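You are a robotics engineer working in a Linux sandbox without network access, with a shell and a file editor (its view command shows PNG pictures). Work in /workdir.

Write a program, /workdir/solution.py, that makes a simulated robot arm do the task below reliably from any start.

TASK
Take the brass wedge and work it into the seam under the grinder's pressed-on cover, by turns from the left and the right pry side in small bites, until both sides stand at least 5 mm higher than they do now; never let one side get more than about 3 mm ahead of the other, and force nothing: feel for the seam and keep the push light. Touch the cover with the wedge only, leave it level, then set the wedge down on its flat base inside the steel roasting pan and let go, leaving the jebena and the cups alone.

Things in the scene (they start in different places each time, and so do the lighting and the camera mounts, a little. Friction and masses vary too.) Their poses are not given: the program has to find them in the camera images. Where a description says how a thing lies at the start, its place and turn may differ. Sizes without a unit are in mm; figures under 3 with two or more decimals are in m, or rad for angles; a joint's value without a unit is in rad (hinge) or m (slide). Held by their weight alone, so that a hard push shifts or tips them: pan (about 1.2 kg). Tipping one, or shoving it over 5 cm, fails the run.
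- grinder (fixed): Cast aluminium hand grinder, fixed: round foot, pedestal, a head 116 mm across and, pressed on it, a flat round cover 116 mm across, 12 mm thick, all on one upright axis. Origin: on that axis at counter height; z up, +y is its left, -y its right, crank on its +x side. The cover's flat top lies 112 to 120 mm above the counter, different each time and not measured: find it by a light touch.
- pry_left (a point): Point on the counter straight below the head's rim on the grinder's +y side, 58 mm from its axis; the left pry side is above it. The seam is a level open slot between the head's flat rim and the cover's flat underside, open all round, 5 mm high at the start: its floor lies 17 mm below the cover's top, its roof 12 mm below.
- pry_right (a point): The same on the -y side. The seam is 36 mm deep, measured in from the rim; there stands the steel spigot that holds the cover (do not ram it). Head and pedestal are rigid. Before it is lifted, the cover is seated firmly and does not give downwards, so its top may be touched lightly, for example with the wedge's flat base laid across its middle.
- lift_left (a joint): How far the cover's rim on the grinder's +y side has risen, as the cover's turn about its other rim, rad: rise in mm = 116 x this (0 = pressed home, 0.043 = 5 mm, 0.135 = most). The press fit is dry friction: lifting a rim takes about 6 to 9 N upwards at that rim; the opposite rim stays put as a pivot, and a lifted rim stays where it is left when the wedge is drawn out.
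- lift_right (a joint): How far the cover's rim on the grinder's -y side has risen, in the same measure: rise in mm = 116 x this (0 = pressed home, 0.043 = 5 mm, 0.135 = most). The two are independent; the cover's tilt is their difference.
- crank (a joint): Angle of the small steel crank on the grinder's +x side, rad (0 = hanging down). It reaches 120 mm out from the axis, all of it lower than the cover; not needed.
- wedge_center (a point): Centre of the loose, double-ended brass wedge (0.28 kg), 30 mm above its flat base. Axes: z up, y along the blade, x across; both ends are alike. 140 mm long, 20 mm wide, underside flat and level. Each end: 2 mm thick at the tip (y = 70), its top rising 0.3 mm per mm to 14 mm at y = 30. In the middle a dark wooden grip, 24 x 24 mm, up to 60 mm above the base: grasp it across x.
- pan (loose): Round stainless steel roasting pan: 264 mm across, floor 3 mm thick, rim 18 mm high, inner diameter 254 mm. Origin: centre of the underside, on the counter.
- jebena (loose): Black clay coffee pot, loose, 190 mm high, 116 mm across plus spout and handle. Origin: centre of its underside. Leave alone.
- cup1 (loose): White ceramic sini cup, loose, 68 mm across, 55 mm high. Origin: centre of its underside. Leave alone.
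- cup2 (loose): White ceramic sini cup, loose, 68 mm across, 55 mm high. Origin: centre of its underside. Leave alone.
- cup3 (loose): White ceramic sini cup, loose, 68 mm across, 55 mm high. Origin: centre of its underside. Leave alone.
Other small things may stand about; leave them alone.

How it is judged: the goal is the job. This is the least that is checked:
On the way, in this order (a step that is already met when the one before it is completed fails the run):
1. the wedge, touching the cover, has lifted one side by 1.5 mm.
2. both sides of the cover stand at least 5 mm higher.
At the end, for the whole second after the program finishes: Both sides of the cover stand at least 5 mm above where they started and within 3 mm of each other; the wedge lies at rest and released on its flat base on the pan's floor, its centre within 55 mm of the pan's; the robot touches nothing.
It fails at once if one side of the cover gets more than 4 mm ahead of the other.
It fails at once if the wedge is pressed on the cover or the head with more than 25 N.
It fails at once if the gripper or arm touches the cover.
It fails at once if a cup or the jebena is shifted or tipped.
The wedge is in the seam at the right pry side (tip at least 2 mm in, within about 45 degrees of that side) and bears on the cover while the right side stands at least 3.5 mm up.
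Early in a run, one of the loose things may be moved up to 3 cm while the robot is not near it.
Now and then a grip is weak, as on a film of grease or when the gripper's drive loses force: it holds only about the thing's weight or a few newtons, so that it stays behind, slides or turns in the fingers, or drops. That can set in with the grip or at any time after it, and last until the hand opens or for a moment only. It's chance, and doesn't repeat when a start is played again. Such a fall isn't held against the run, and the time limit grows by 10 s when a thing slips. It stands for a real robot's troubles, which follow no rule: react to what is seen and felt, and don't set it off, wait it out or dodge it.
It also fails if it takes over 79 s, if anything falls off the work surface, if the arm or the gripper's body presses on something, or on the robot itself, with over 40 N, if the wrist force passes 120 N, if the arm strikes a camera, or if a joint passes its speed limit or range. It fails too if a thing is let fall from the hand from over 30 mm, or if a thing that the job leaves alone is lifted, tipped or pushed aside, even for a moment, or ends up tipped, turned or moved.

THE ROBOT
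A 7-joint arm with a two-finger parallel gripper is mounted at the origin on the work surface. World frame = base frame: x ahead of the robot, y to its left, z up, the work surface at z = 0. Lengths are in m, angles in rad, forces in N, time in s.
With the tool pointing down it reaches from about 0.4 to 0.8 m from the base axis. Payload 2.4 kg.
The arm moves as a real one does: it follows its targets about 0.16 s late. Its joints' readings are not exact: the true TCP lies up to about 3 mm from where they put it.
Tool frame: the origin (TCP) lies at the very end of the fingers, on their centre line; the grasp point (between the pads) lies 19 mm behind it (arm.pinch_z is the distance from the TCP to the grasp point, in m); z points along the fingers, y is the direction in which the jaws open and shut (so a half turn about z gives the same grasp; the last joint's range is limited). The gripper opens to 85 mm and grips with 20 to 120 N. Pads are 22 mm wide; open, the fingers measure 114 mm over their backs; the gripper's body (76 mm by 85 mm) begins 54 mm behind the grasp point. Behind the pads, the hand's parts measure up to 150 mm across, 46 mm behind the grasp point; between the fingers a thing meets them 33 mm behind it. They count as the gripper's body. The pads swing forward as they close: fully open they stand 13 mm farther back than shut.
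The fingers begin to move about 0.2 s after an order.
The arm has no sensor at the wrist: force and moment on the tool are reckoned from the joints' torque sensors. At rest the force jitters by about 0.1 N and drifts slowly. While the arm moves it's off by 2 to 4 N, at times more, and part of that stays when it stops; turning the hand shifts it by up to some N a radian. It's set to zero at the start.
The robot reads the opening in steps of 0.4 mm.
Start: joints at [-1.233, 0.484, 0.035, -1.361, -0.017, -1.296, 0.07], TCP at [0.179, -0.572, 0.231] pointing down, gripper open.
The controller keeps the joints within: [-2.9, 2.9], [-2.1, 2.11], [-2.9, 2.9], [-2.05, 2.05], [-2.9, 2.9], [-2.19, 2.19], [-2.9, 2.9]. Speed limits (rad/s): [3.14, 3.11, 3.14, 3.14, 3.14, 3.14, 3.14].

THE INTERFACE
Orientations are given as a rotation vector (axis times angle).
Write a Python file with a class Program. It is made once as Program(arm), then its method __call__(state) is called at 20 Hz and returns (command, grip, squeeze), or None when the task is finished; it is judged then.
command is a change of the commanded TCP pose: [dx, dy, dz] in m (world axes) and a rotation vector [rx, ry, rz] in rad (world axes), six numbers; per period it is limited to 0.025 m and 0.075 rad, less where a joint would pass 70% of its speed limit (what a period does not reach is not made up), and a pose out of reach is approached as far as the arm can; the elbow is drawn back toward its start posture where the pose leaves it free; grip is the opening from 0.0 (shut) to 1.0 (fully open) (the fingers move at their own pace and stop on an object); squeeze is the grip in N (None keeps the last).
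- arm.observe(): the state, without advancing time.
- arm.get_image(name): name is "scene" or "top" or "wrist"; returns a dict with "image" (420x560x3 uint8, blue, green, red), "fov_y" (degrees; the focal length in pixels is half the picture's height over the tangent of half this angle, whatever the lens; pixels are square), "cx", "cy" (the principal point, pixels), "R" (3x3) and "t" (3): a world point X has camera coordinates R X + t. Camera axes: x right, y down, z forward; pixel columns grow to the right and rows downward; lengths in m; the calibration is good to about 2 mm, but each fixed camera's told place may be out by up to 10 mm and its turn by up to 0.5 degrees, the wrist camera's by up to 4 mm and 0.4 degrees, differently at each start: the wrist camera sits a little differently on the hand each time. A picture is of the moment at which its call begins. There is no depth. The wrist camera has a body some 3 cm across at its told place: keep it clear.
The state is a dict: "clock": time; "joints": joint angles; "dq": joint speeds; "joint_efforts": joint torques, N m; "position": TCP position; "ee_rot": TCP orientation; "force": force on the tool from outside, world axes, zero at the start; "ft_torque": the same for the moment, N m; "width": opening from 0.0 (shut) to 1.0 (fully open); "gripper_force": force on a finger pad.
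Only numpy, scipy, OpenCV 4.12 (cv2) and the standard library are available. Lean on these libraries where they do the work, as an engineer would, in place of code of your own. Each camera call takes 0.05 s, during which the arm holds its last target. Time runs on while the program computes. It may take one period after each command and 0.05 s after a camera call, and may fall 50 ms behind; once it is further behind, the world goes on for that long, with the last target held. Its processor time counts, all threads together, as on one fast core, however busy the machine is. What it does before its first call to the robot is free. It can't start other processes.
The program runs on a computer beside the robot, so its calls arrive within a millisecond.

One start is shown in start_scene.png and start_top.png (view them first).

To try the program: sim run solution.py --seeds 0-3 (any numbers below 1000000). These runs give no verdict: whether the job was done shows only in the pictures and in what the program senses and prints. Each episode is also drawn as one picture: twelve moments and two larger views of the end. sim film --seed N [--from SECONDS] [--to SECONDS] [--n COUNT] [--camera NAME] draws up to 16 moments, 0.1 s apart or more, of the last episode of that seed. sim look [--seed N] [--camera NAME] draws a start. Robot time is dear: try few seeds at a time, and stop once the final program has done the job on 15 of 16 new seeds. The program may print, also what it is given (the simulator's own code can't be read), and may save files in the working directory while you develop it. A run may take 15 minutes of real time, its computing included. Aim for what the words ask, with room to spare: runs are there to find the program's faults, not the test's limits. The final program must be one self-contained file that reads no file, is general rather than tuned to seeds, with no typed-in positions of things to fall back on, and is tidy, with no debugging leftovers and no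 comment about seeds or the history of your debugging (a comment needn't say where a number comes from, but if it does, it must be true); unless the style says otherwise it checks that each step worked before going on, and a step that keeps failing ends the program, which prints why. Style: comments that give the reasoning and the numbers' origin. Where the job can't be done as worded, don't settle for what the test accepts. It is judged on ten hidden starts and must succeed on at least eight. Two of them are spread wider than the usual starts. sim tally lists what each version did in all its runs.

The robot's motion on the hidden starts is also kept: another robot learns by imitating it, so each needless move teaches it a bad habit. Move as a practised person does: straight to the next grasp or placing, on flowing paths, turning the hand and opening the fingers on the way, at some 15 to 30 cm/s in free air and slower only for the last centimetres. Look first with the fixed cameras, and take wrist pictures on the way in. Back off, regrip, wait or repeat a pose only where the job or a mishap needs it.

View /workdir/start_scene.png

View /workdir/start_top.png

```bash
cd /workdir; ls -la; sim --help; sim run --help; sim look --help; sim film --help; nproc; python3 -V
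```

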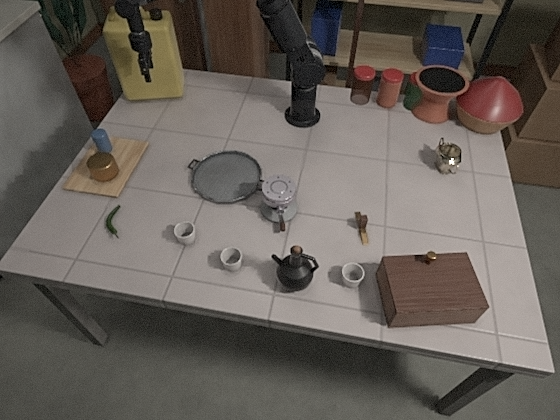

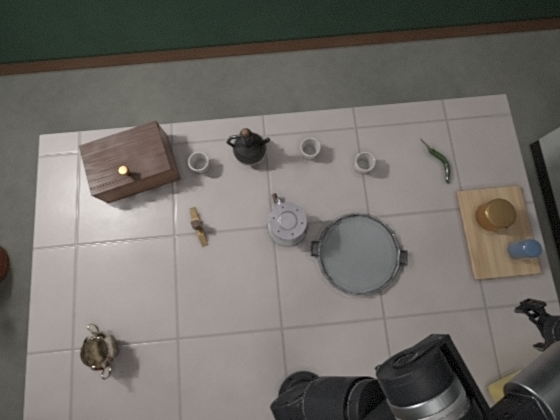

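```text
total 652
drwxr-xr-x  3 agent agent   4096 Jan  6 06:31 .
drwxr-xr-x 23 root  root    4096 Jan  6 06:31 ..
drwxr-xr-x  2 agent agent   4096 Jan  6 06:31 pics
-rw-r--r--  1 agent agent 366434 Jan  1  1970 start_scene.png
-rw-r--r--  1 agent agent 283532 Jan  1  1970 start_top.png
usage: sim [-h] {run,look,film,tally} ...

positional arguments:
  {run,look,film,tally}

options:
  -h, --help            show this help message and exit
usage: sim run [-h] [--seeds SEEDS] [--film] program

positional arguments:
  program

options:
  -h, --help     show this help message and exit
  --seeds SEEDS
  --film
usage: sim look [-h] [--seed SEED] [--camera CAMERA]

options:
  -h, --help       show this help message and exit
  --seed SEED
  --camera CAMERA
usage: sim film [-h] [--seed SEED] [--from START] [--to STOP] [--n N]
                [--camera CAMERA]

options:
  -h, --help       show this help message and exit
  --seed SEED
  --from START
  --to STOP
  --n N
  --camera CAMERA
4
Python 3.13.15
```

```bash
cd /workdir; ls pics; sim tally; cat > cap.py <<'E'
import numpy as np, cv2, pickle, os, time
class Program:
    def __init__(s, arm):
        s.arm=arm
    def __call__(s, st):
        a=s.arm
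        d={n:a.get_image(n) for n in ("scene","top","wrist")}
        d['st']=st
        os.makedirs('data',exist_ok=True)
        k=len(os.listdir('data'))
        pickle.dump(d,open(f'data/s{k:02d}.pkl','wb'))
        print(k, a.pinch_z, [x for x in dir(a) if not x.startswith('_')])
        if k==0:
            print(st)
        for n in ("scene","top","wrist"):
            c=d[n]; print(n,c['fov_y'],c['cx'],c['cy'],np.round(-np.array(c['R']).T@c['t'],3),np.round(c['R'][2],3), list(c))
        return None
E
time sim run cap.py --seeds 0-3; ls pics data
```

```text
no runs yet
seed 0: ran (1.45 s)
  peaks (forces smoothed over 0.04 s; joint_speed as a share of its limit): {'wrist_N': 0.02, 'joint_speed': 0.0}
  printed:
    3 0.0187 ['PlanningError', 'get_image', 'observe', 'pinch_z']
    scene 55.2948570219515 281.84968242441545 207.03873514351636 [1.401 0.169 1.138] [-0.612 -0.106 -0.784] ['image', 'fov_y', 'cx', 'cy', 'R', 't']
    top 60.22634374200127 285.06835401413446 205.7317415663971 [0.345 0.012 1.207] [ 0.224 -0.004 -0.975] ['image', 'fov_y', 'cx', 'cy', 'R', 't']
    wrist 55.719836369711786 274.3775329982997 205.26638968736907 [ 0.193 -0.653  0.375] [-0.096  0.302 -0.948] ['image', 'fov_y', 'cx', 'cy', 'R', 't']
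seed 1: ran (1.45 s)
  peaks (forces smoothed over 0.04 s; joint_speed as a share of its limit): {'wrist_N': 0.02, 'joint_speed': 0.0}
  printed:
    0 0.0187 ['PlanningError', 'get_image', 'observe', 'pinch_z']
    {'clock': 0.0, 'joints': array([-1.23329837,  0.48452472,  0.03536966, -1.36106248, -0.01700815,
           -1.29649768,  0.07009596]), 'dq': array([-6.36860891e-04, -2.99902010e-05,  1.01671215e-03,  1.09555929e-03,
            4.00984209e-04,  4.22930642e-04,  6.57791423e-04]), 'joint_efforts': array([-1.06840922e-02, -3.91377865e+01, -1.51910218e+00,  1.66701191e+01,
           -6.05145686e-01,  1.45198653e-02,  1.20213950e-02]), 'position': array([ 0.17954624, -0.57245336,  0.23121456]), 'ee_rot': array([-2.53196471e+00,  1.85945297e+00,  1.75876971e-04]), 'force': array([0., 0., 0.]), 'ft_torque': array([ 0.00362181, -0.00828654,  0.00245166]), 'gripper_force': 0.0, 'width': 0.9976580796252926}
    scene 55.2948570219515 281.84968242441545 207.03873514351636 [1.406 0.148 1.096] [-0.622 -0.087 -0.778] ['image', 'fov_y', 'cx', 'cy', 'R', 't']
    top 60.22634374200127 285.06835401413446 205.7317415663971 [0.323 0.024 1.225] [ 0.232  0.003 -0.973] ['image', 'fov_y', 'cx', 'cy', 'R', 't']
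    wrist 55.719836369711786 274.3775329982997 205.26638968736907 [ 0.193 -0.653  0.375] [-0.096  0.302 -0.948] ['image', 'fov_y', 'cx', 'cy', 'R', 't']
seed 2: ran (1.45 s)
  peaks (forces smoothed over 0.04 s; joint_speed as a share of its limit): {'wrist_N': 0.02, 'joint_speed': 0.0}
  printed:
    1 0.0187 ['PlanningError', 'get_image', 'observe', 'pinch_z']
    scene 55.2948570219515 281.84968242441545 207.03873514351636 [1.419 0.178 1.12 ] [-0.613 -0.121 -0.78 ] ['image', 'fov_y', 'cx', 'cy', 'R', 't']
    top 60.22634374200127 285.06835401413446 205.7317415663971 [0.338 0.039 1.235] [ 0.229 -0.024 -0.973] ['image', 'fov_y', 'cx', 'cy', 'R', 't']
    wrist 55.719836369711786 274.3775329982997 205.26638968736907 [ 0.193 -0.653  0.375] [-0.096  0.302 -0.948] ['image', 'fov_y', 'cx', 'cy', 'R', 't']
seed 3: ran (1.45 s)
  peaks (forces smoothed over 0.04 s; joint_speed as a share of its limit): {'wrist_N': 0.02, 'joint_speed': 0.0}
  printed:
    2 0.0187 ['PlanningError', 'get_image', 'observe', 'pinch_z']
    scene 55.2948570219515 281.84968242441545 207.03873514351636 [1.42  0.164 1.122] [-0.612 -0.115 -0.782] ['image', 'fov_y', 'cx', 'cy', 'R', 't']
    top 60.22634374200127 285.06835401413446 205.7317415663971 [0.35  0.023 1.235] [ 0.198  0.008 -0.98 ] ['image', 'fov_y', 'cx', 'cy', 'R', 't']
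    wrist 55.719836369711786 274.3775329982997 205.26638968736907 [ 0.193 -0.653  0.375] [-0.096  0.302 -0.948] ['image', 'fov_y', 'cx', 'cy', 'R', 't']
4 run
data:
s00.pkl
s01.pkl
s02.pkl
s03.pkl

pics:

real	0m7.887s
user	0m0.057s
sys	0m0.020s
```

```bash
cd /workdir; for s in 0 1 2 3 4 5 6 7; do sim look --seed $s --camera top; done; sim look --seed 0 --camera wrist;  sim look --seed 0; sim look --seed 0 --camera foo; ls pics; sim tally; python3 -c "import matplotlib"; python3 -c "import mujoco"
```

```text
picture: /workdir/pics/look_1.png
picture: /workdir/pics/look_2.png
picture: /workdir/pics/look_3.png
picture: /workdir/pics/look_4.png
picture: /workdir/pics/look_5.png
picture: /workdir/pics/look_6.png
picture: /workdir/pics/look_7.png
picture: /workdir/pics/look_8.png
picture: /workdir/pics/look_9.png
picture: /workdir/pics/look_10.png
look_1.png
look_10.png
look_2.png
look_3.png
look_4.png
look_5.png
look_6.png
look_7.png
look_8.png
look_9.png
version 1, cap.py: 4 runs, on seeds 0-3; peak wrist force 0 N, highest fall 0 mm, largest shift of a thing to be left alone 0 mm
The program as it stands hasn't run.
refused: cameras: scene, top, wrist
Traceback (most recent call last):
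  File "<string>", line 1, in <module>
    import matplotlib
ModuleNotFoundError: No module named 'matplotlib'
```

```bash
cd /workdir; python3 -c "
import cv2,numpy as np
im=[cv2.imread(f'pics/look_{i}.png') for i in range(1,11)]
print([i.shape for i in im])
im=[cv2.resize(i,(560,420)) for i in im]
cv2.imwrite('m.png',np.vstack([np.hstack(im[0:3]),np.hstack(im[3:6]),np.hstack(im[6:9])]))
"
```

View /workdir/m.png

```text
[(420, 560, 3), (420, 560, 3), (420, 560, 3), (420, 560, 3), (420, 560, 3), (420, 560, 3), (420, 560, 3), (420, 560, 3), (420, 560, 3), (420, 560, 3)]
```

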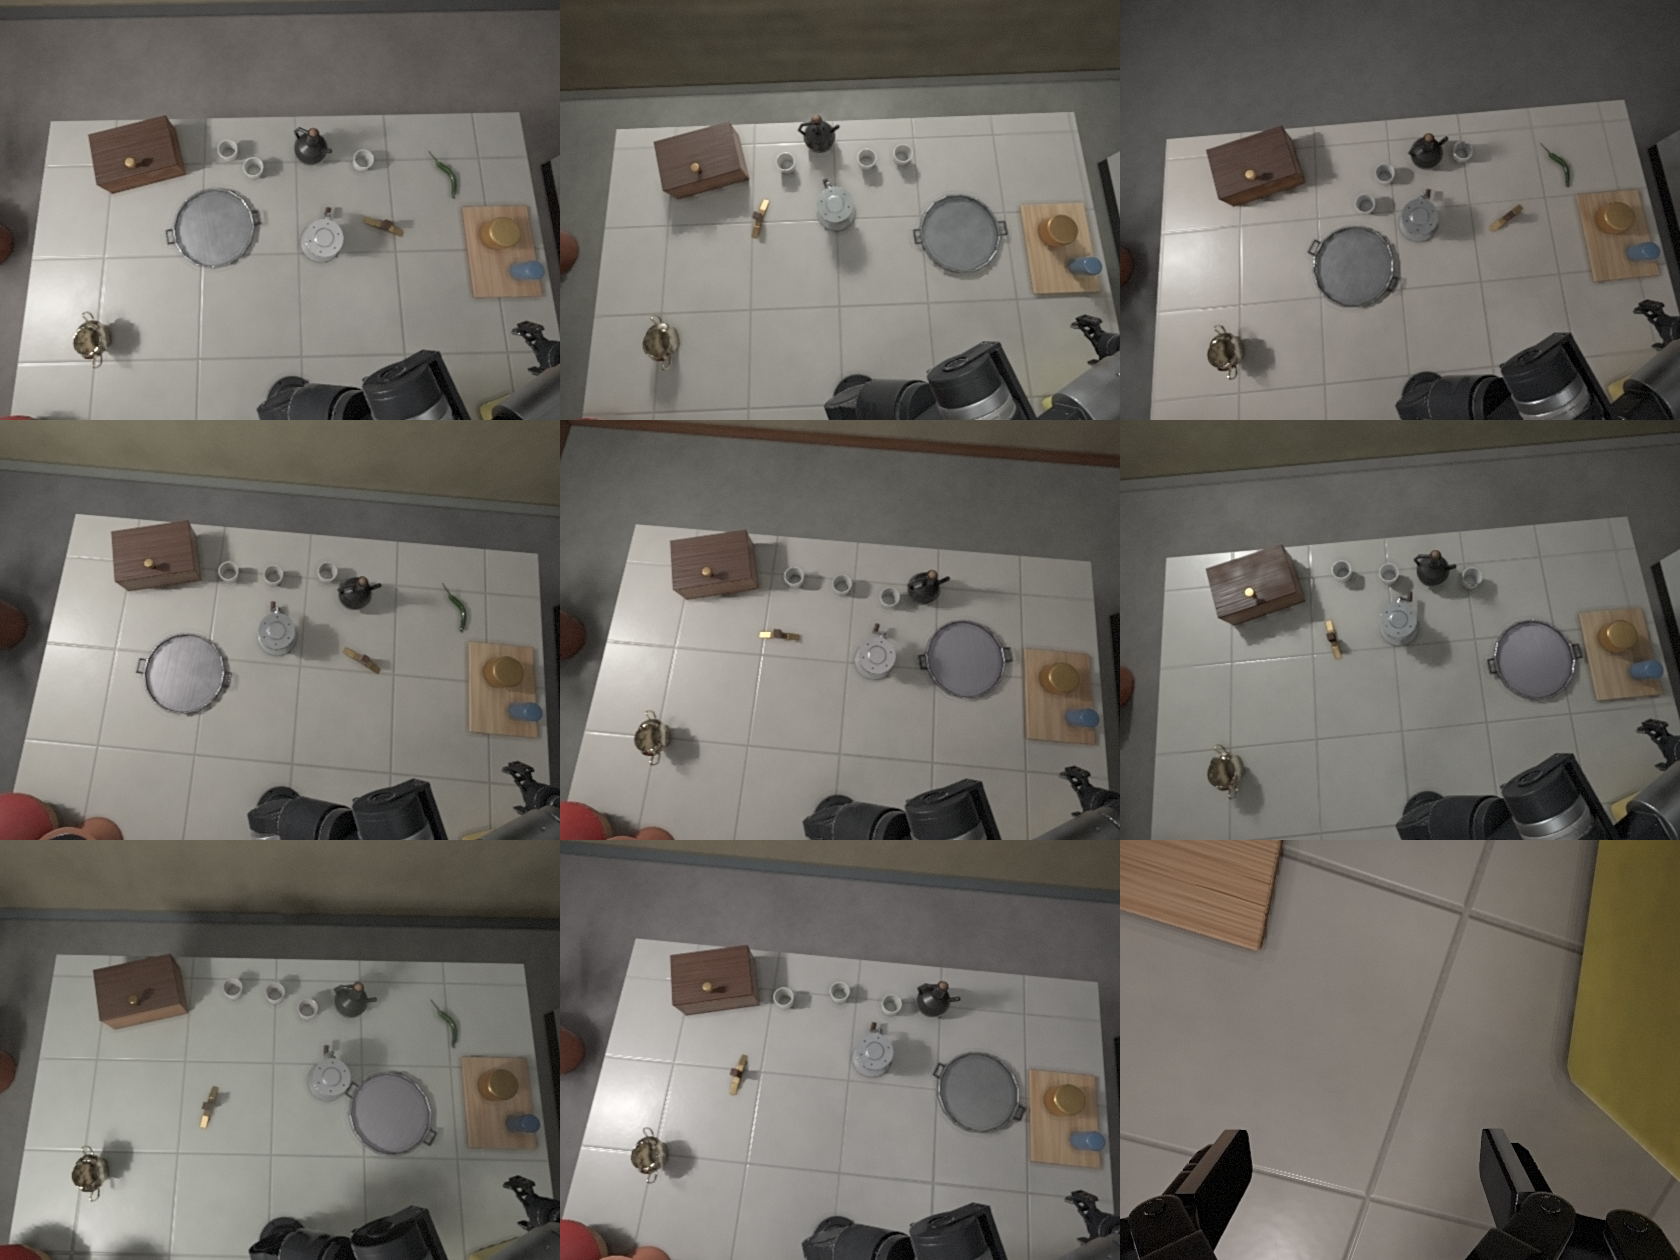

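```bash
cd /workdir; rm -rf data; cat > cap.py <<'E'
import numpy as np, pickle, os
class Program:
    def __init__(s, arm):
        s.arm=arm
    def __call__(s, st):
        a=s.arm
        d={n:a.get_image(n) for n in ("scene","top","wrist")}
        d['st']=st
        os.makedirs('data',exist_ok=True)
        k='%06d'%int(abs(d['top']['t'][0]*1e7+d['top']['t'][1]*1e8)%1e6)
        pickle.dump(d,open(f'data/{k}.pkl','wb'))
        print('KEY',k)
        return None
E
sim run cap.py --seeds 0-23 > cap.log; python3 - <<'E'
import re,os
t=open('cap.log').read()
for s,k in re.findall(r'seed (\d+):.*?KEY (\d+)',t,re.S): os.rename(f'data/{k}.pkl',f'data/s{int(s):02d}.pkl')
E
cat > ortho.py <<'E'
import numpy as np,cv2,pickle,glob
def K(c):
    f=210/np.tan(np.radians(c['fov_y'])/2); return np.array([[f,0,c['cx']],[0,f,c['cy']],[0,0,1]])
def ortho(c,z,x0,x1,y0,y1,res):
    A=np.array([[0,-res,x1],[-res,0,y1],[0,0,z],[0,0,1]])
    H=K(c)@np.c_[c['R'],c['t']]@A
    return cv2.warpPerspective(c['image'],H,(int((y1-y0)/res),int((x1-x0)/res)),flags=cv2.WARP_INVERSE_MAP|cv2.INTER_CUBIC)
if __name__=='__main__':
  ims=[ortho(pickle.load(open(f,'rb'))['top'],0.03,0.3,0.9,-0.55,0.55,0.0022) for f in sorted(glob.glob('data/s*.pkl'))]
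  cv2.imwrite('m.png',np.vstack([np.hstack(ims[i:i+4]) for i in range(0,24,4)]))
  d=pickle.load(open('data/s00.pkl','rb'))
  from scipy.spatial.transform import Rotation as Ro
  for i in range(3):
    d=pickle.load(open(f'data/s0{i}.pkl','rb'))
    R=Ro.from_rotvec(d['st']['ee_rot']).as_matrix();p=d['st']['position'];c=d['wrist']
    print(R.round(3),R.T@(-c['R'].T@c['t']-p),(c['R']@R).round(4))
E
python3 ortho.py
```

View /workdir/m.png

```text
[[ 0.299 -0.954  0.   ]
 [-0.954 -0.299  0.   ]
 [-0.    -0.    -1.   ]] [ 0.08118198  0.01139605 -0.14344861] [[-1.000e-04  1.000e+00 -9.000e-04]
 [-9.485e-01 -4.000e-04 -3.168e-01]
 [-3.168e-01  8.000e-04  9.485e-01]]
[[ 0.299 -0.954  0.   ]
 [-0.954 -0.299  0.   ]
 [-0.    -0.    -1.   ]] [ 0.08118017  0.01140049 -0.14345989] [[-1.000e-04  1.000e+00 -9.000e-04]
 [-9.485e-01 -4.000e-04 -3.168e-01]
 [-3.168e-01  8.000e-04  9.485e-01]]
[[ 0.299 -0.954  0.   ]
 [-0.954 -0.299  0.   ]
 [-0.    -0.    -1.   ]] [ 0.08117302  0.01141664 -0.14346064] [[-1.000e-04  1.000e+00 -9.000e-04]
 [-9.485e-01 -4.000e-04 -3.168e-01]
 [-3.168e-01  8.000e-04  9.485e-01]]
```

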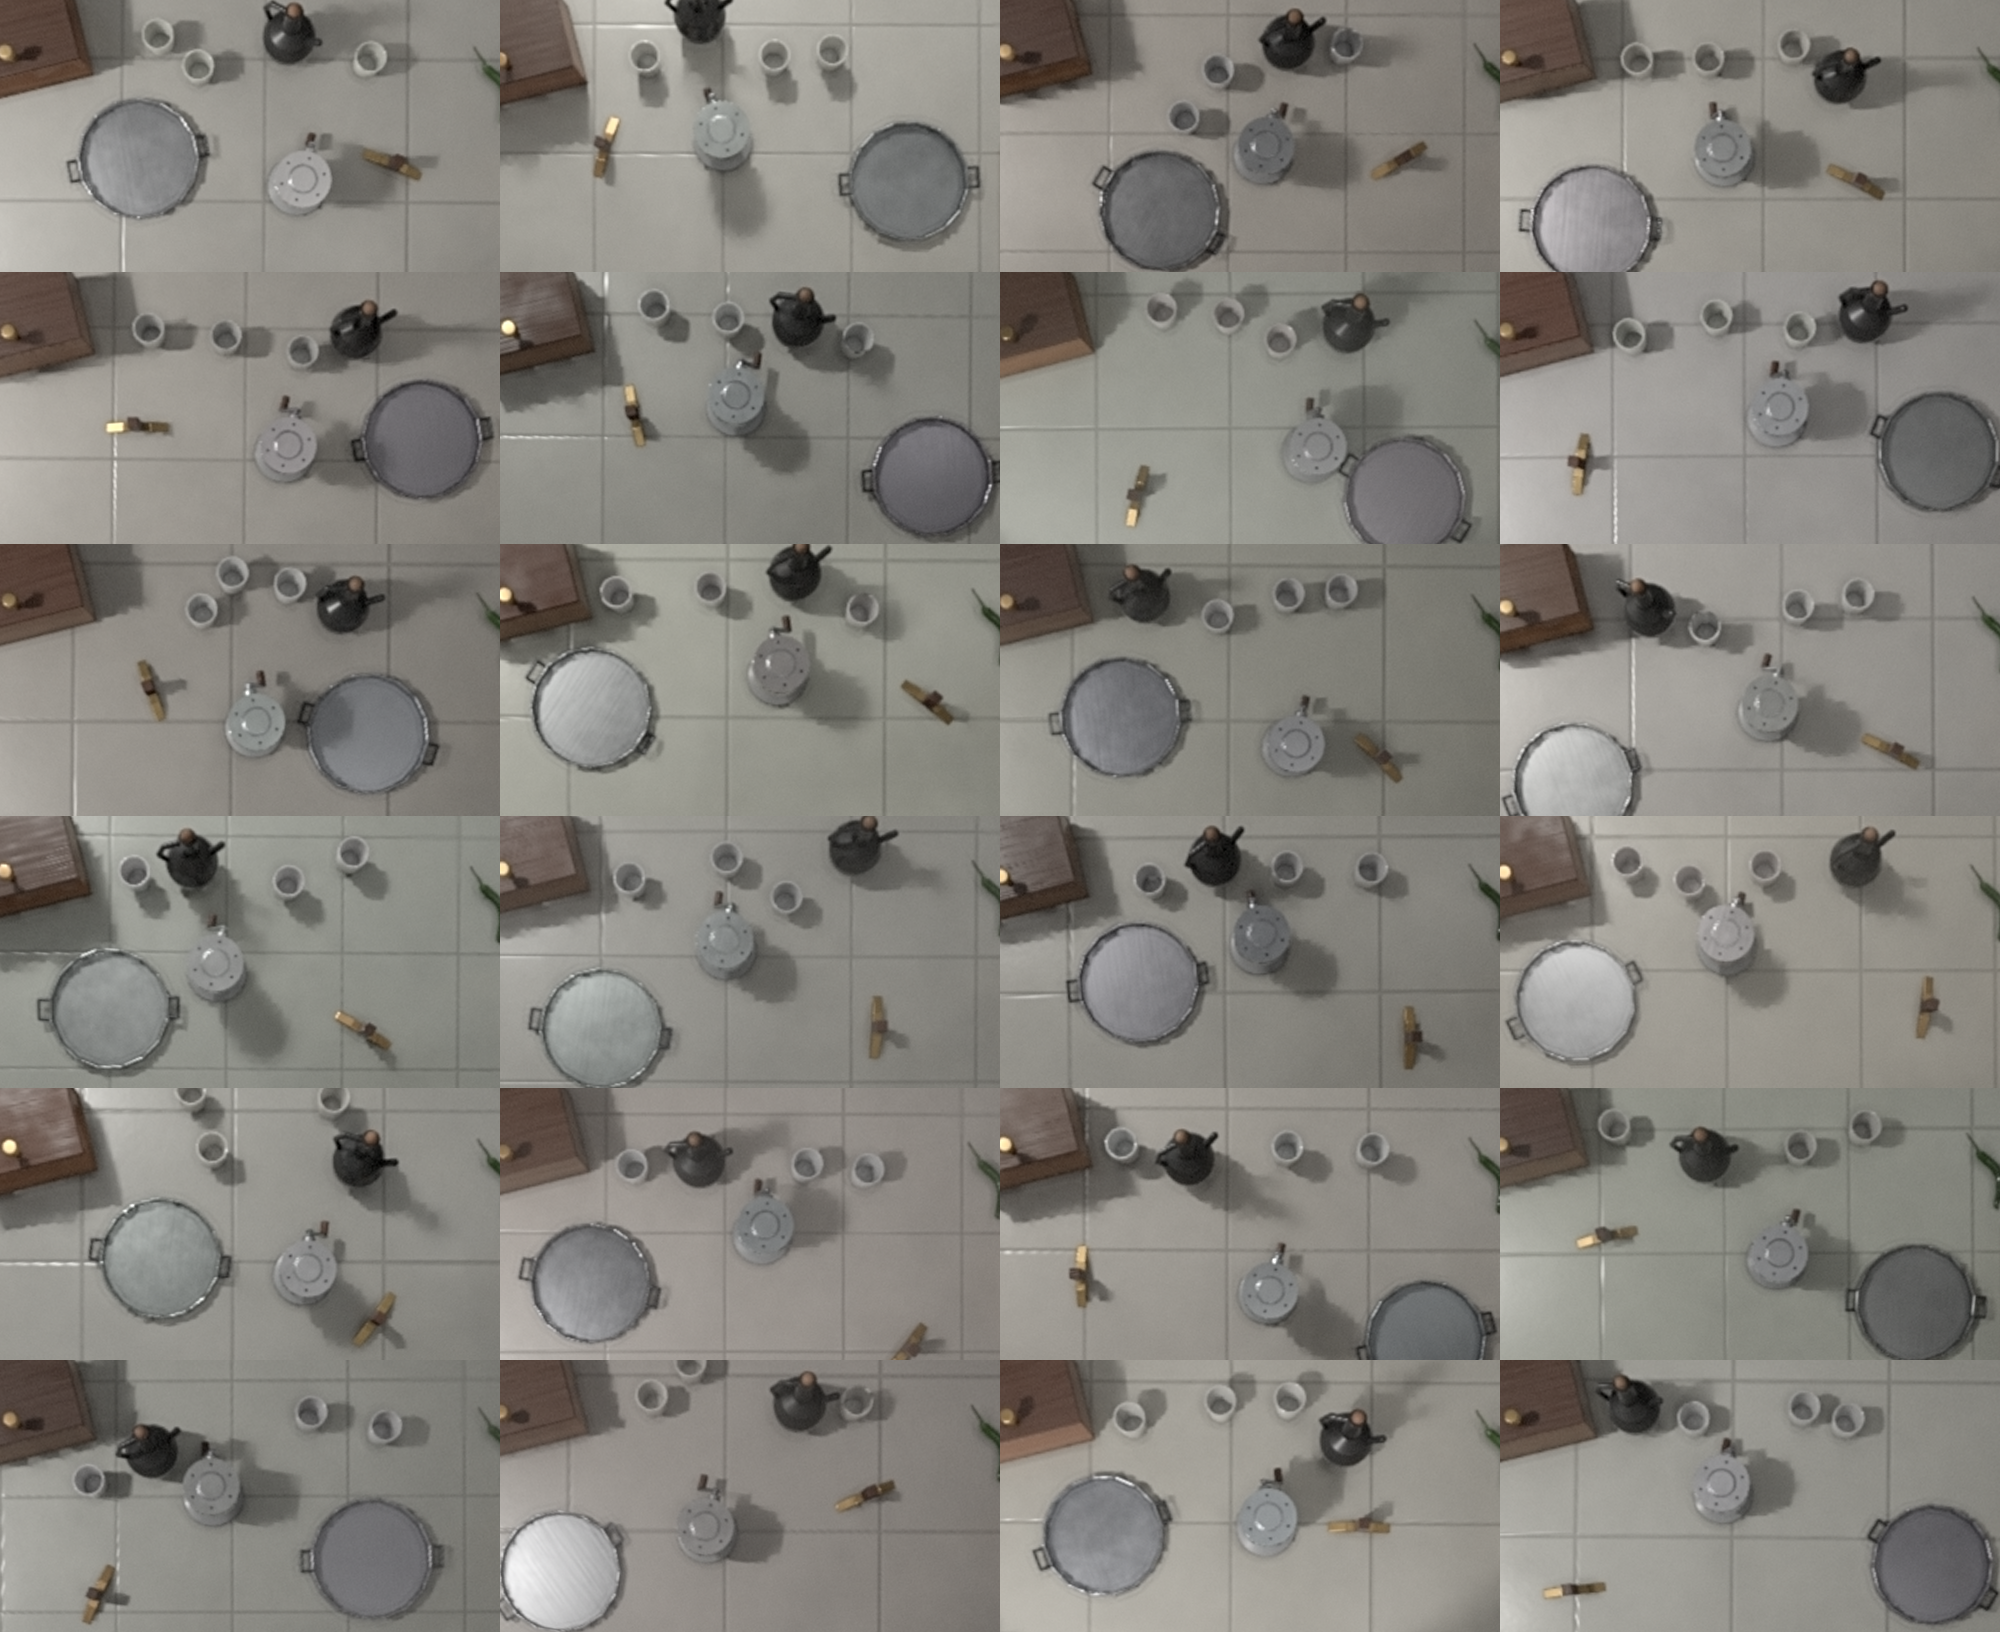

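```bash
cd /workdir; python3 - <<'E'
from ortho import *
rows=[]
for cam in('top','scene'):
  ims=[ortho(pickle.load(open(f,'rb'))[cam],0.116,0.35,0.8,-0.225,0.225,0.001) for f in sorted(glob.glob('data/s*.pkl'))[:8]]
  rows+=[np.hstack(ims[:4]),np.hstack(ims[4:])]
cv2.imwrite('m.png',np.vstack(rows))
E
```

View /workdir/m.png

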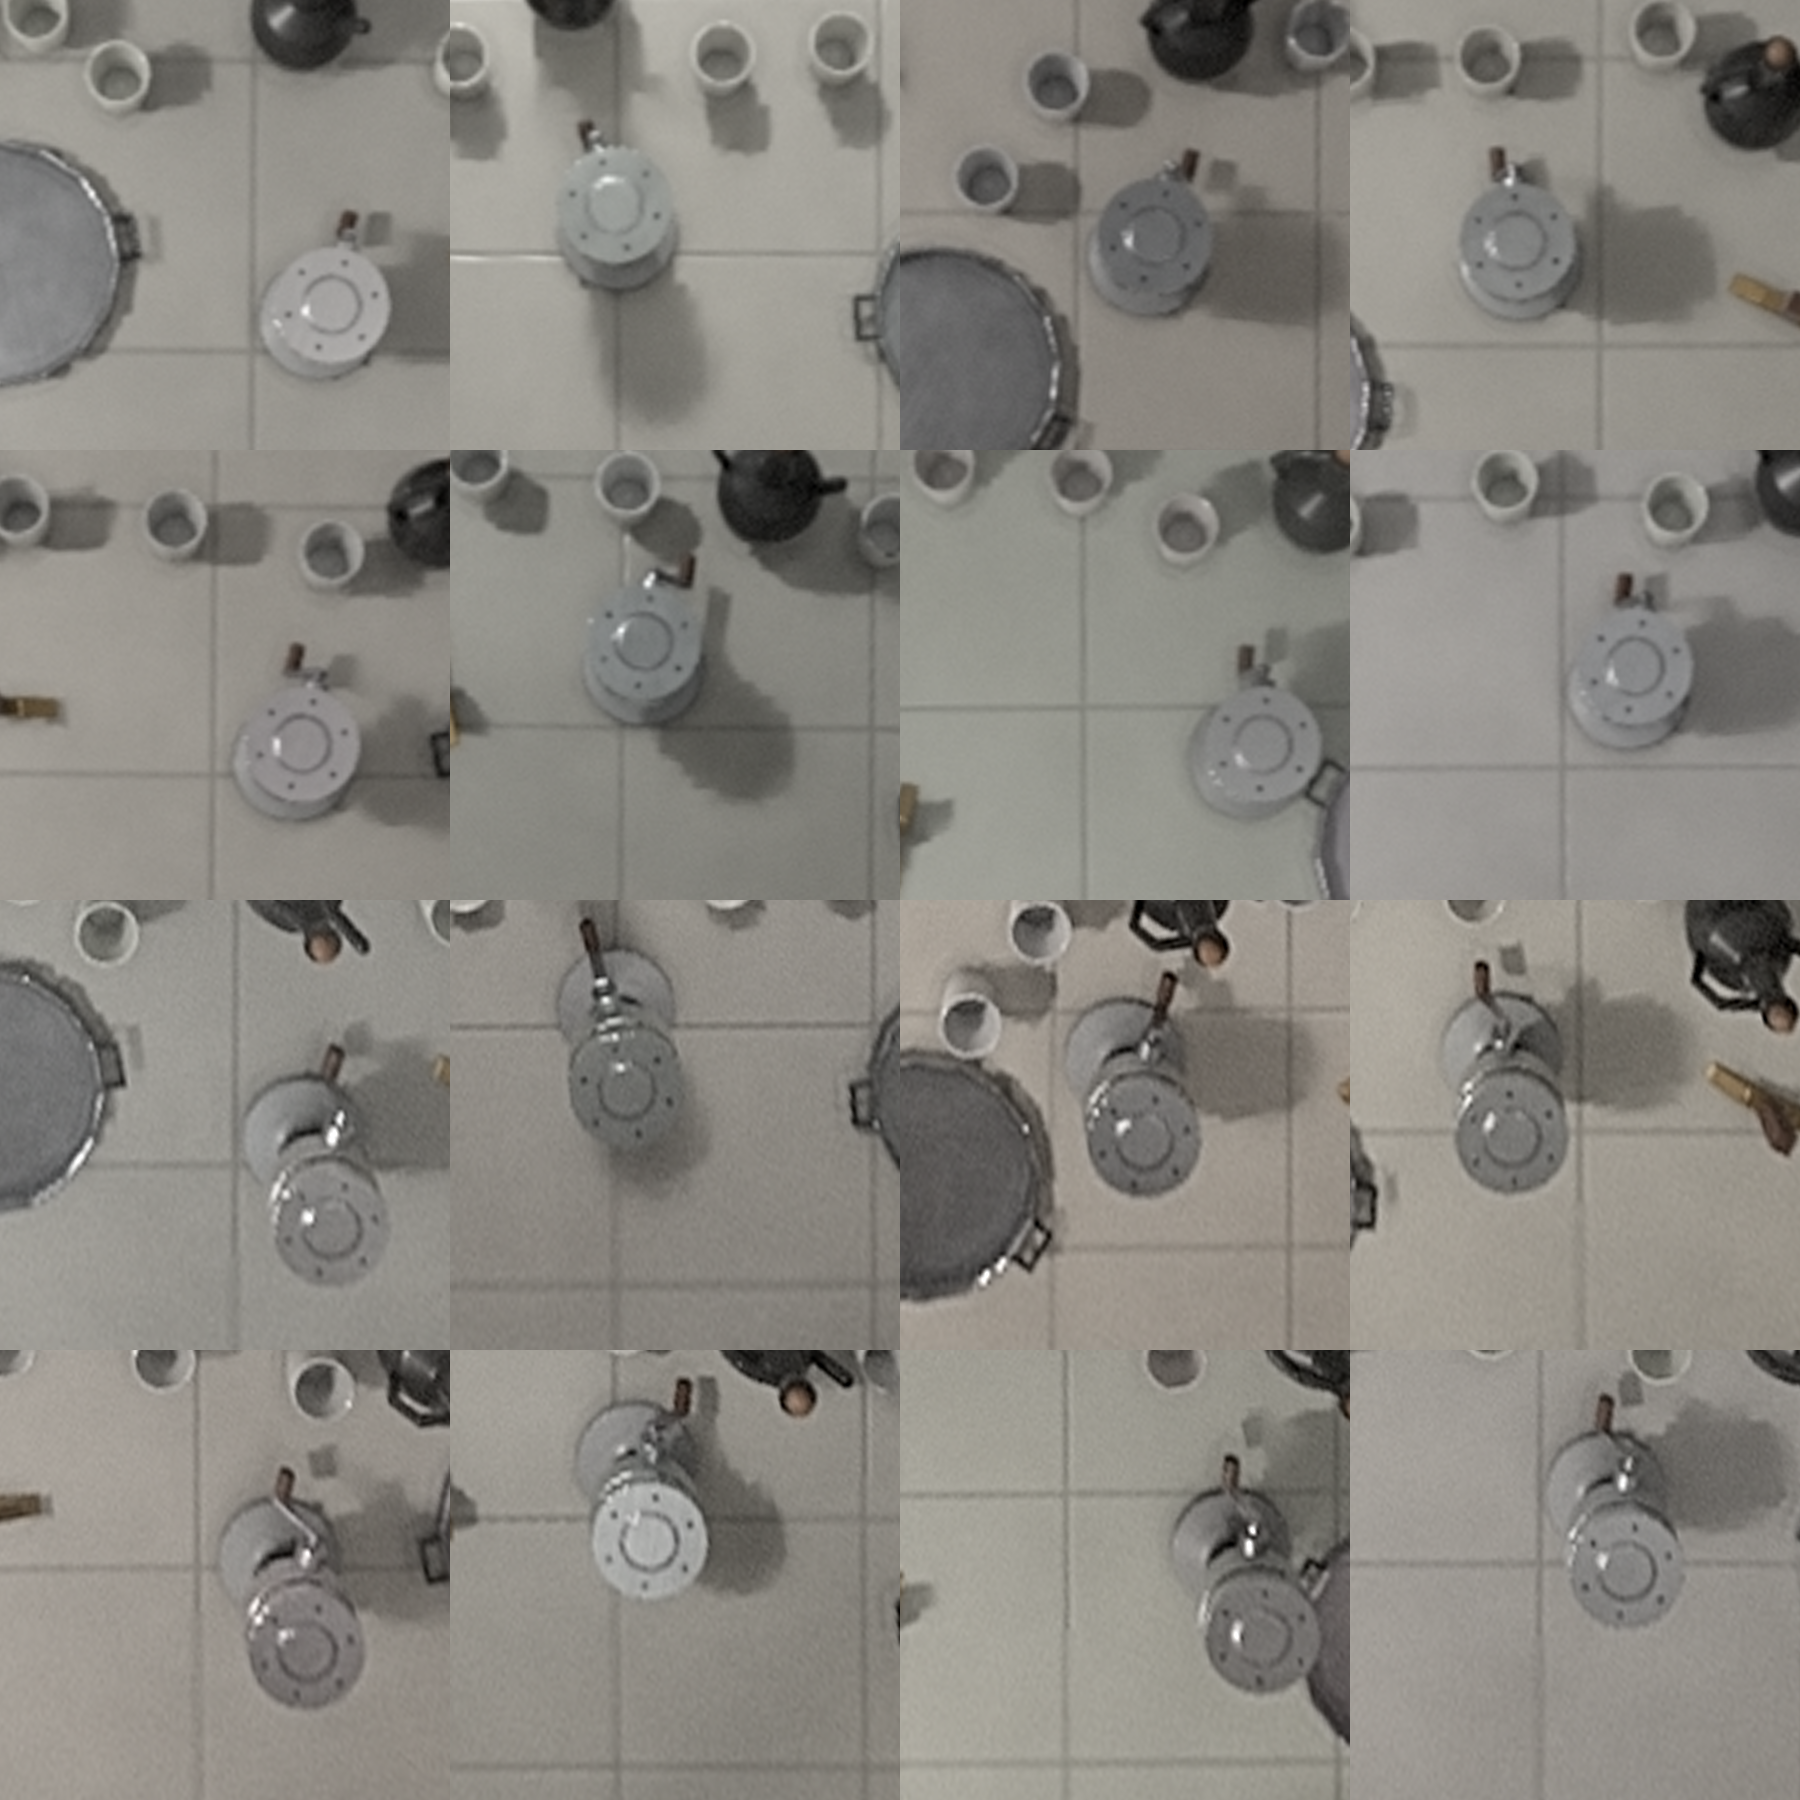

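```bash
cd /workdir; cat > coarse.py <<'E'
import numpy as np,cv2,pickle,glob,time
class View:
    def __init__(s,c):
        f=c['image'].shape[0]/2/np.tan(np.radians(c['fov_y'])/2)
        s.K=np.array([[f,0,c['cx']],[0,f,c['cy']],[0,0,1]]); s.R=np.array(c['R']); s.t=np.array(c['t']); s.image=c['image']
    def plan(s,z,lo,hi,res,img=None):
        A=np.array([[res,0,lo[0]],[0,res,lo[1]],[0,0,z],[0,0,1]])
        H=s.K@np.c_[s.R,s.t]@A
        size=tuple(int(round((h-l)/res))+1 for l,h in zip(lo,hi))
        return cv2.warpPerspective(s.image if img is None else img,H,size,flags=cv2.WARP_INVERSE_MAP|cv2.INTER_LINEAR,borderMode=cv2.BORDER_REPLICATE)
def grid(r,res,yaw=0):
    n=int(r/res); x,y=np.meshgrid(np.arange(-n,n+1)*res,np.arange(-n,n+1)*res)
    c,s=np.cos(yaw),np.sin(yaw)
    return c*x+s*y,-s*x+c*y
def best(img,temps,lo,res):
    out=None
    for a,t in temps:
        m=cv2.matchTemplate(img,t.astype(np.float32),cv2.TM_CCOEFF_NORMED)
        _,v,_,p=cv2.minMaxLoc(m)
        if out is None or v>out[0]: out=(v,np.array(lo)+(np.array(p)+t.shape[0]//2)*res,a,m,p)
    m=out[3].copy(); cv2.circle(m,out[4],int(.05/res),-1,-1)
    return out[0],out[1],out[2],m.max()
def logg(im): return np.log(cv2.cvtColor(im,cv2.COLOR_BGR2GRAY).astype(np.float32)+8)
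def cover(v):
    res=.002;lo=(.25,-.4);hi=(.85,.4)
    g=logg(v.plan(.116,lo,hi,res))
    d=np.minimum(cv2.morphologyEx(g,cv2.MORPH_BLACKHAT,np.ones((7,7))),.25)
    T=[]
    for a in np.radians(np.arange(-30,30,6)):
        x,y=grid(.052,res,a);r=np.hypot(x,y)
        t=np.exp(-((r-.026)/.003)**2)*.7
        for k in range(6): t+=np.exp(-((x-.044*np.cos(k*np.pi/3))**2+(y-.044*np.sin(k*np.pi/3))**2)/.0035**2)
        T.append((a,t))
    return best(d,T,lo,res)
def brass(im):
    f=im.astype(np.float32); b,g,r=cv2.split(f)
    y=(np.minimum(r,g)-b)/(g+b+20)
    return y
def wedge(v):
    res=.004;lo=(.1,-.7);hi=(.9,.7)
    y=brass(v.plan(.008,lo,hi,res)); y=np.clip(y-np.median(y),0,.15)
    T=[]
    for a in np.radians(np.arange(-90,90,10)):
        x,yy=grid(.085,res,a)
        t=((abs(x)<.07)&(abs(yy)<.0105))*np.where(abs(x)<.02,.4,1)
        T.append((a,cv2.GaussianBlur(t,(0,0),.7)))
    return best(y,T,lo,res)
def pan(v):
    res=.004;lo=(.1,-.75);hi=(.95,.75)
    g=logg(v.plan(.015,lo,hi,res))
    d=np.minimum(cv2.morphologyEx(g,cv2.MORPH_GRADIENT,np.ones((3,3))),.4)
    x,y=grid(.15,res);r=np.hypot(x,y)
    return best(d,[(0,np.exp(-((r-.130)/.007)**2))],lo,res)
if __name__=='__main__':
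  for f in sorted(glob.glob('data/s*.pkl')):
    d=pickle.load(open(f,'rb'))
    for cam in('top','scene'):
      v=View(d[cam]);s=f[5:8]+' '+cam[:3]
      for fn in(cover,wedge,pan):
        t=time.time();a=fn(v);s+=' | %.2f/%.2f %.3f %6.3f %4.0f %3.0fms'%(a[0],a[3],*a[1],np.degrees(a[2]),(time.time()-t)*1e3)
      print(s)
E
python3 coarse.py
```

```text
s00 top | 0.67/0.33 0.496 -0.106  -18  50ms | 1.00/1.00 0.364  0.512  -90  57ms | 0.68/0.25 0.556  0.246    0   7ms
s00 sce | 0.57/0.29 0.470 -0.108  -18  41ms | 1.00/0.49 0.524  0.228  -90  36ms | 0.58/0.29 0.532  0.250    0   6ms
s01 top | 0.52/0.47 0.594  0.060   18  38ms | 0.90/0.62 0.584  0.320  -20  37ms | 0.69/0.23 0.504 -0.350    0   6ms
s01 sce | 0.61/0.33 0.608  0.048   18  42ms | 0.81/0.60 0.596  0.312  -20  39ms | 0.70/0.25 0.532 -0.358    0   6ms
s02 top | 0.41/0.38 0.612  0.128    0  40ms | 1.00/0.98 0.500  0.556  -80  39ms | 0.63/0.23 0.440  0.202    0   6ms
s02 sce | 0.53/0.28 0.558 -0.020  -12  43ms | 1.00/0.81 0.408  0.196  -60  38ms | 0.57/0.28 0.428  0.210    0   4ms
s03 top | 0.61/0.34 0.560  0.058    0  43ms | 1.00/0.99 0.316  0.408  -90  32ms | 0.71/0.25 0.408  0.350    0   8ms
s03 sce | 0.47/0.26 0.562  0.062    6  40ms | 1.00/0.85 0.392  0.344  -40  37ms | 0.65/0.25 0.416  0.358    0   5ms
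s04 top | 0.65/0.37 0.506 -0.078  -18  36ms | 1.00/0.93 0.552 -0.396  -90  36ms | 0.72/0.26 0.532 -0.378    0   6ms
s04 sce | 0.58/0.30 0.498 -0.082  -12  38ms | 1.00/0.53 0.516 -0.424   20  32ms | 0.55/0.30 0.536 -0.390    0   5ms
s05 top | 0.71/0.37 0.608  0.032   -6  35ms | 1.00/0.88 0.432 -0.420  -90  36ms | 0.68/0.24 0.448 -0.402    0   5ms
s05 sce | 0.70/0.31 0.608  0.026   -6  39ms | 1.00/0.91 0.444 -0.440  -90  34ms | 0.64/0.22 0.456 -0.418    0   6ms
s06 top | 0.54/0.32 0.506 -0.138   -6  39ms | 1.00/0.45 0.408 -0.324  -90  33ms | 0.60/0.23 0.404 -0.342    0   5ms
s06 sce | 0.38/0.28 0.512 -0.138   -6  36ms | 1.00/1.00 0.428 -0.336  -90  31ms | 0.56/0.26 0.416 -0.338    0   4ms
s07 top | 0.64/0.33 0.584 -0.060  -12  39ms | 1.00/1.00 0.368  0.512  -90  32ms | 0.68/0.22 0.508 -0.418    0   6ms
s07 sce | 0.64/0.33 0.578 -0.052  -12  40ms | 0.76/0.60 0.480  0.392  -10  35ms | 0.59/0.29 0.500 -0.406    0   5ms
s08 top | 0.54/0.37 0.500 -0.010   12  33ms | 1.00/0.84 0.400  0.568  -90  29ms | 0.63/0.32 0.488 -0.262    0   5ms
s08 sce | 0.41/0.28 0.512 -0.008   12  35ms | 0.84/0.61 0.596  0.220   20  29ms | 0.64/0.36 0.500 -0.258    0   5ms
s09 top | 0.43/0.33 0.740  0.260  -18  35ms | 0.93/0.58 0.556 -0.400   50  37ms | 0.68/0.35 0.540  0.350    0   6ms
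s09 sce | 0.69/0.30 0.600 -0.058   12  46ms | 0.83/0.56 0.552 -0.388   50  37ms | 0.55/0.32 0.528  0.358    0   6ms
s10 top | 0.69/0.36 0.454 -0.094  -12  37ms | 1.00/1.00 0.412  0.556  -90  34ms | 0.70/0.26 0.520  0.286    0   4ms
s10 sce | 0.56/0.28 0.458 -0.084  -12  36ms | 0.80/0.59 0.440 -0.276   40  39ms | 0.63/0.27 0.528  0.298    0   5ms
s11 top | 0.42/0.36 0.536 -0.038  -18  39ms | 1.00/0.74 0.396  0.404  -80  38ms | 0.68/0.25 0.372  0.390    0   6ms
s11 sce | 0.60/0.42 0.540 -0.048  -18  41ms | 0.93/0.48 0.356  0.376  -50  37ms | 0.61/0.26 0.380  0.386    0   5ms
s12 top | 0.64/0.39 0.560  0.074  -12  42ms | 0.92/0.60 0.428 -0.256   60  35ms | 0.67/0.26 0.476  0.314    0   6ms
s12 sce | 0.79/0.33 0.570  0.070  -12  45ms | 1.00/0.76 0.492  0.340  -50  35ms | 0.64/0.24 0.492  0.302    0   6ms
s13 top | 0.50/0.38 0.720  0.234  -24  49ms | 0.91/0.62 0.436 -0.284    0  40ms | 0.73/0.26 0.432  0.330    0   6ms
s13 sce | 0.69/0.34 0.598  0.050   -6  42ms | 0.80/0.60 0.432 -0.284    0  38ms | 0.69/0.30 0.432  0.322    0   6ms
s14 top | 0.45/0.37 0.718  0.194  -18  44ms | 0.98/0.66 0.540  0.220  -70  36ms | 0.72/0.25 0.536  0.246    0   7ms
s14 sce | 0.60/0.33 0.622 -0.024   12  42ms | 0.84/0.59 0.424 -0.352    0  37ms | 0.66/0.32 0.548  0.246    0   7ms
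s15 top | 0.48/0.43 0.712  0.118   12  63ms | 0.92/0.62 0.484 -0.392  -10  51ms | 0.69/0.27 0.492  0.386    0   9ms
s15 sce | 0.58/0.26 0.620  0.052  -18  54ms | 1.00/0.70 0.484  0.420  -60  22ms | 0.65/0.24 0.504  0.386    0   8ms
s16 top | 0.61/0.34 0.492 -0.118   -6  58ms | 0.90/0.53 0.392 -0.280  -40  48ms | 0.72/0.25 0.528  0.198    0   8ms
s16 sce | 0.56/0.32 0.504 -0.098   -6  32ms | 1.00/0.55 0.548  0.220  -10  25ms | 0.73/0.25 0.552  0.218    0   5ms
s17 top | 0.58/0.33 0.584 -0.028   -6  44ms | 1.00/0.59 0.364  0.596  -90  39ms | 0.71/0.24 0.472  0.350    0   6ms
s17 sce | 0.59/0.29 0.600 -0.036   -6  45ms | 0.76/0.59 0.348 -0.360  -40  40ms | 0.64/0.23 0.492  0.346    0   6ms
s18 top | 0.62/0.46 0.448 -0.040  -12  41ms | 1.00/0.59 0.336 -0.384   50  31ms | 0.67/0.25 0.344 -0.386    0   4ms
s18 sce | 0.54/0.33 0.456 -0.034  -12  37ms | 0.80/0.60 0.504  0.384    0  40ms | 0.62/0.25 0.360 -0.378    0   6ms
s19 top | 0.64/0.37 0.526 -0.058  -12  39ms | 1.00/0.98 0.428  0.600  -90  36ms | 0.71/0.26 0.428 -0.366    0   6ms
s19 sce | 0.63/0.30 0.504 -0.068  -12  37ms | 0.84/0.57 0.564  0.316  -80  38ms | 0.61/0.29 0.420 -0.378    0   5ms
s20 top | 0.66/0.41 0.606  0.082    0  43ms | 1.00/1.00 0.448 -0.296  -90  35ms | 0.67/0.25 0.464 -0.270    0   6ms
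s20 sce | 0.49/0.30 0.610  0.086    0  40ms | 1.00/0.51 0.444 -0.256   60  34ms | 0.66/0.26 0.472 -0.258    0   5ms
s21 top | 0.58/0.32 0.522  0.094  -12  40ms | 1.00/0.99 0.344  0.612  -90  39ms | 0.75/0.24 0.436  0.418    0   6ms
s21 sce | 0.48/0.27 0.510  0.086  -12  42ms | 1.00/0.92 0.428  0.408    0  33ms | 0.63/0.26 0.428  0.414    0   7ms
s22 top | 0.56/0.35 0.540 -0.036    6  44ms | 0.99/0.71 0.488  0.360   30  37ms | 0.66/0.22 0.516  0.322    0   5ms
s22 sce | 0.42/0.27 0.528 -0.026    6  41ms | 0.79/0.53 0.536 -0.232  -90  31ms | 0.64/0.28 0.512  0.338    0   5ms
s23 top | 0.71/0.33 0.610  0.060  -12  42ms | 1.00/0.97 0.400  0.564  -90  38ms | 0.67/0.23 0.452 -0.406    0   6ms
s23 sce | 0.65/0.33 0.608  0.074  -12  41ms | 1.00/0.86 0.428 -0.392  -80  45ms | 0.60/0.27 0.456 -0.386    0   7ms
```

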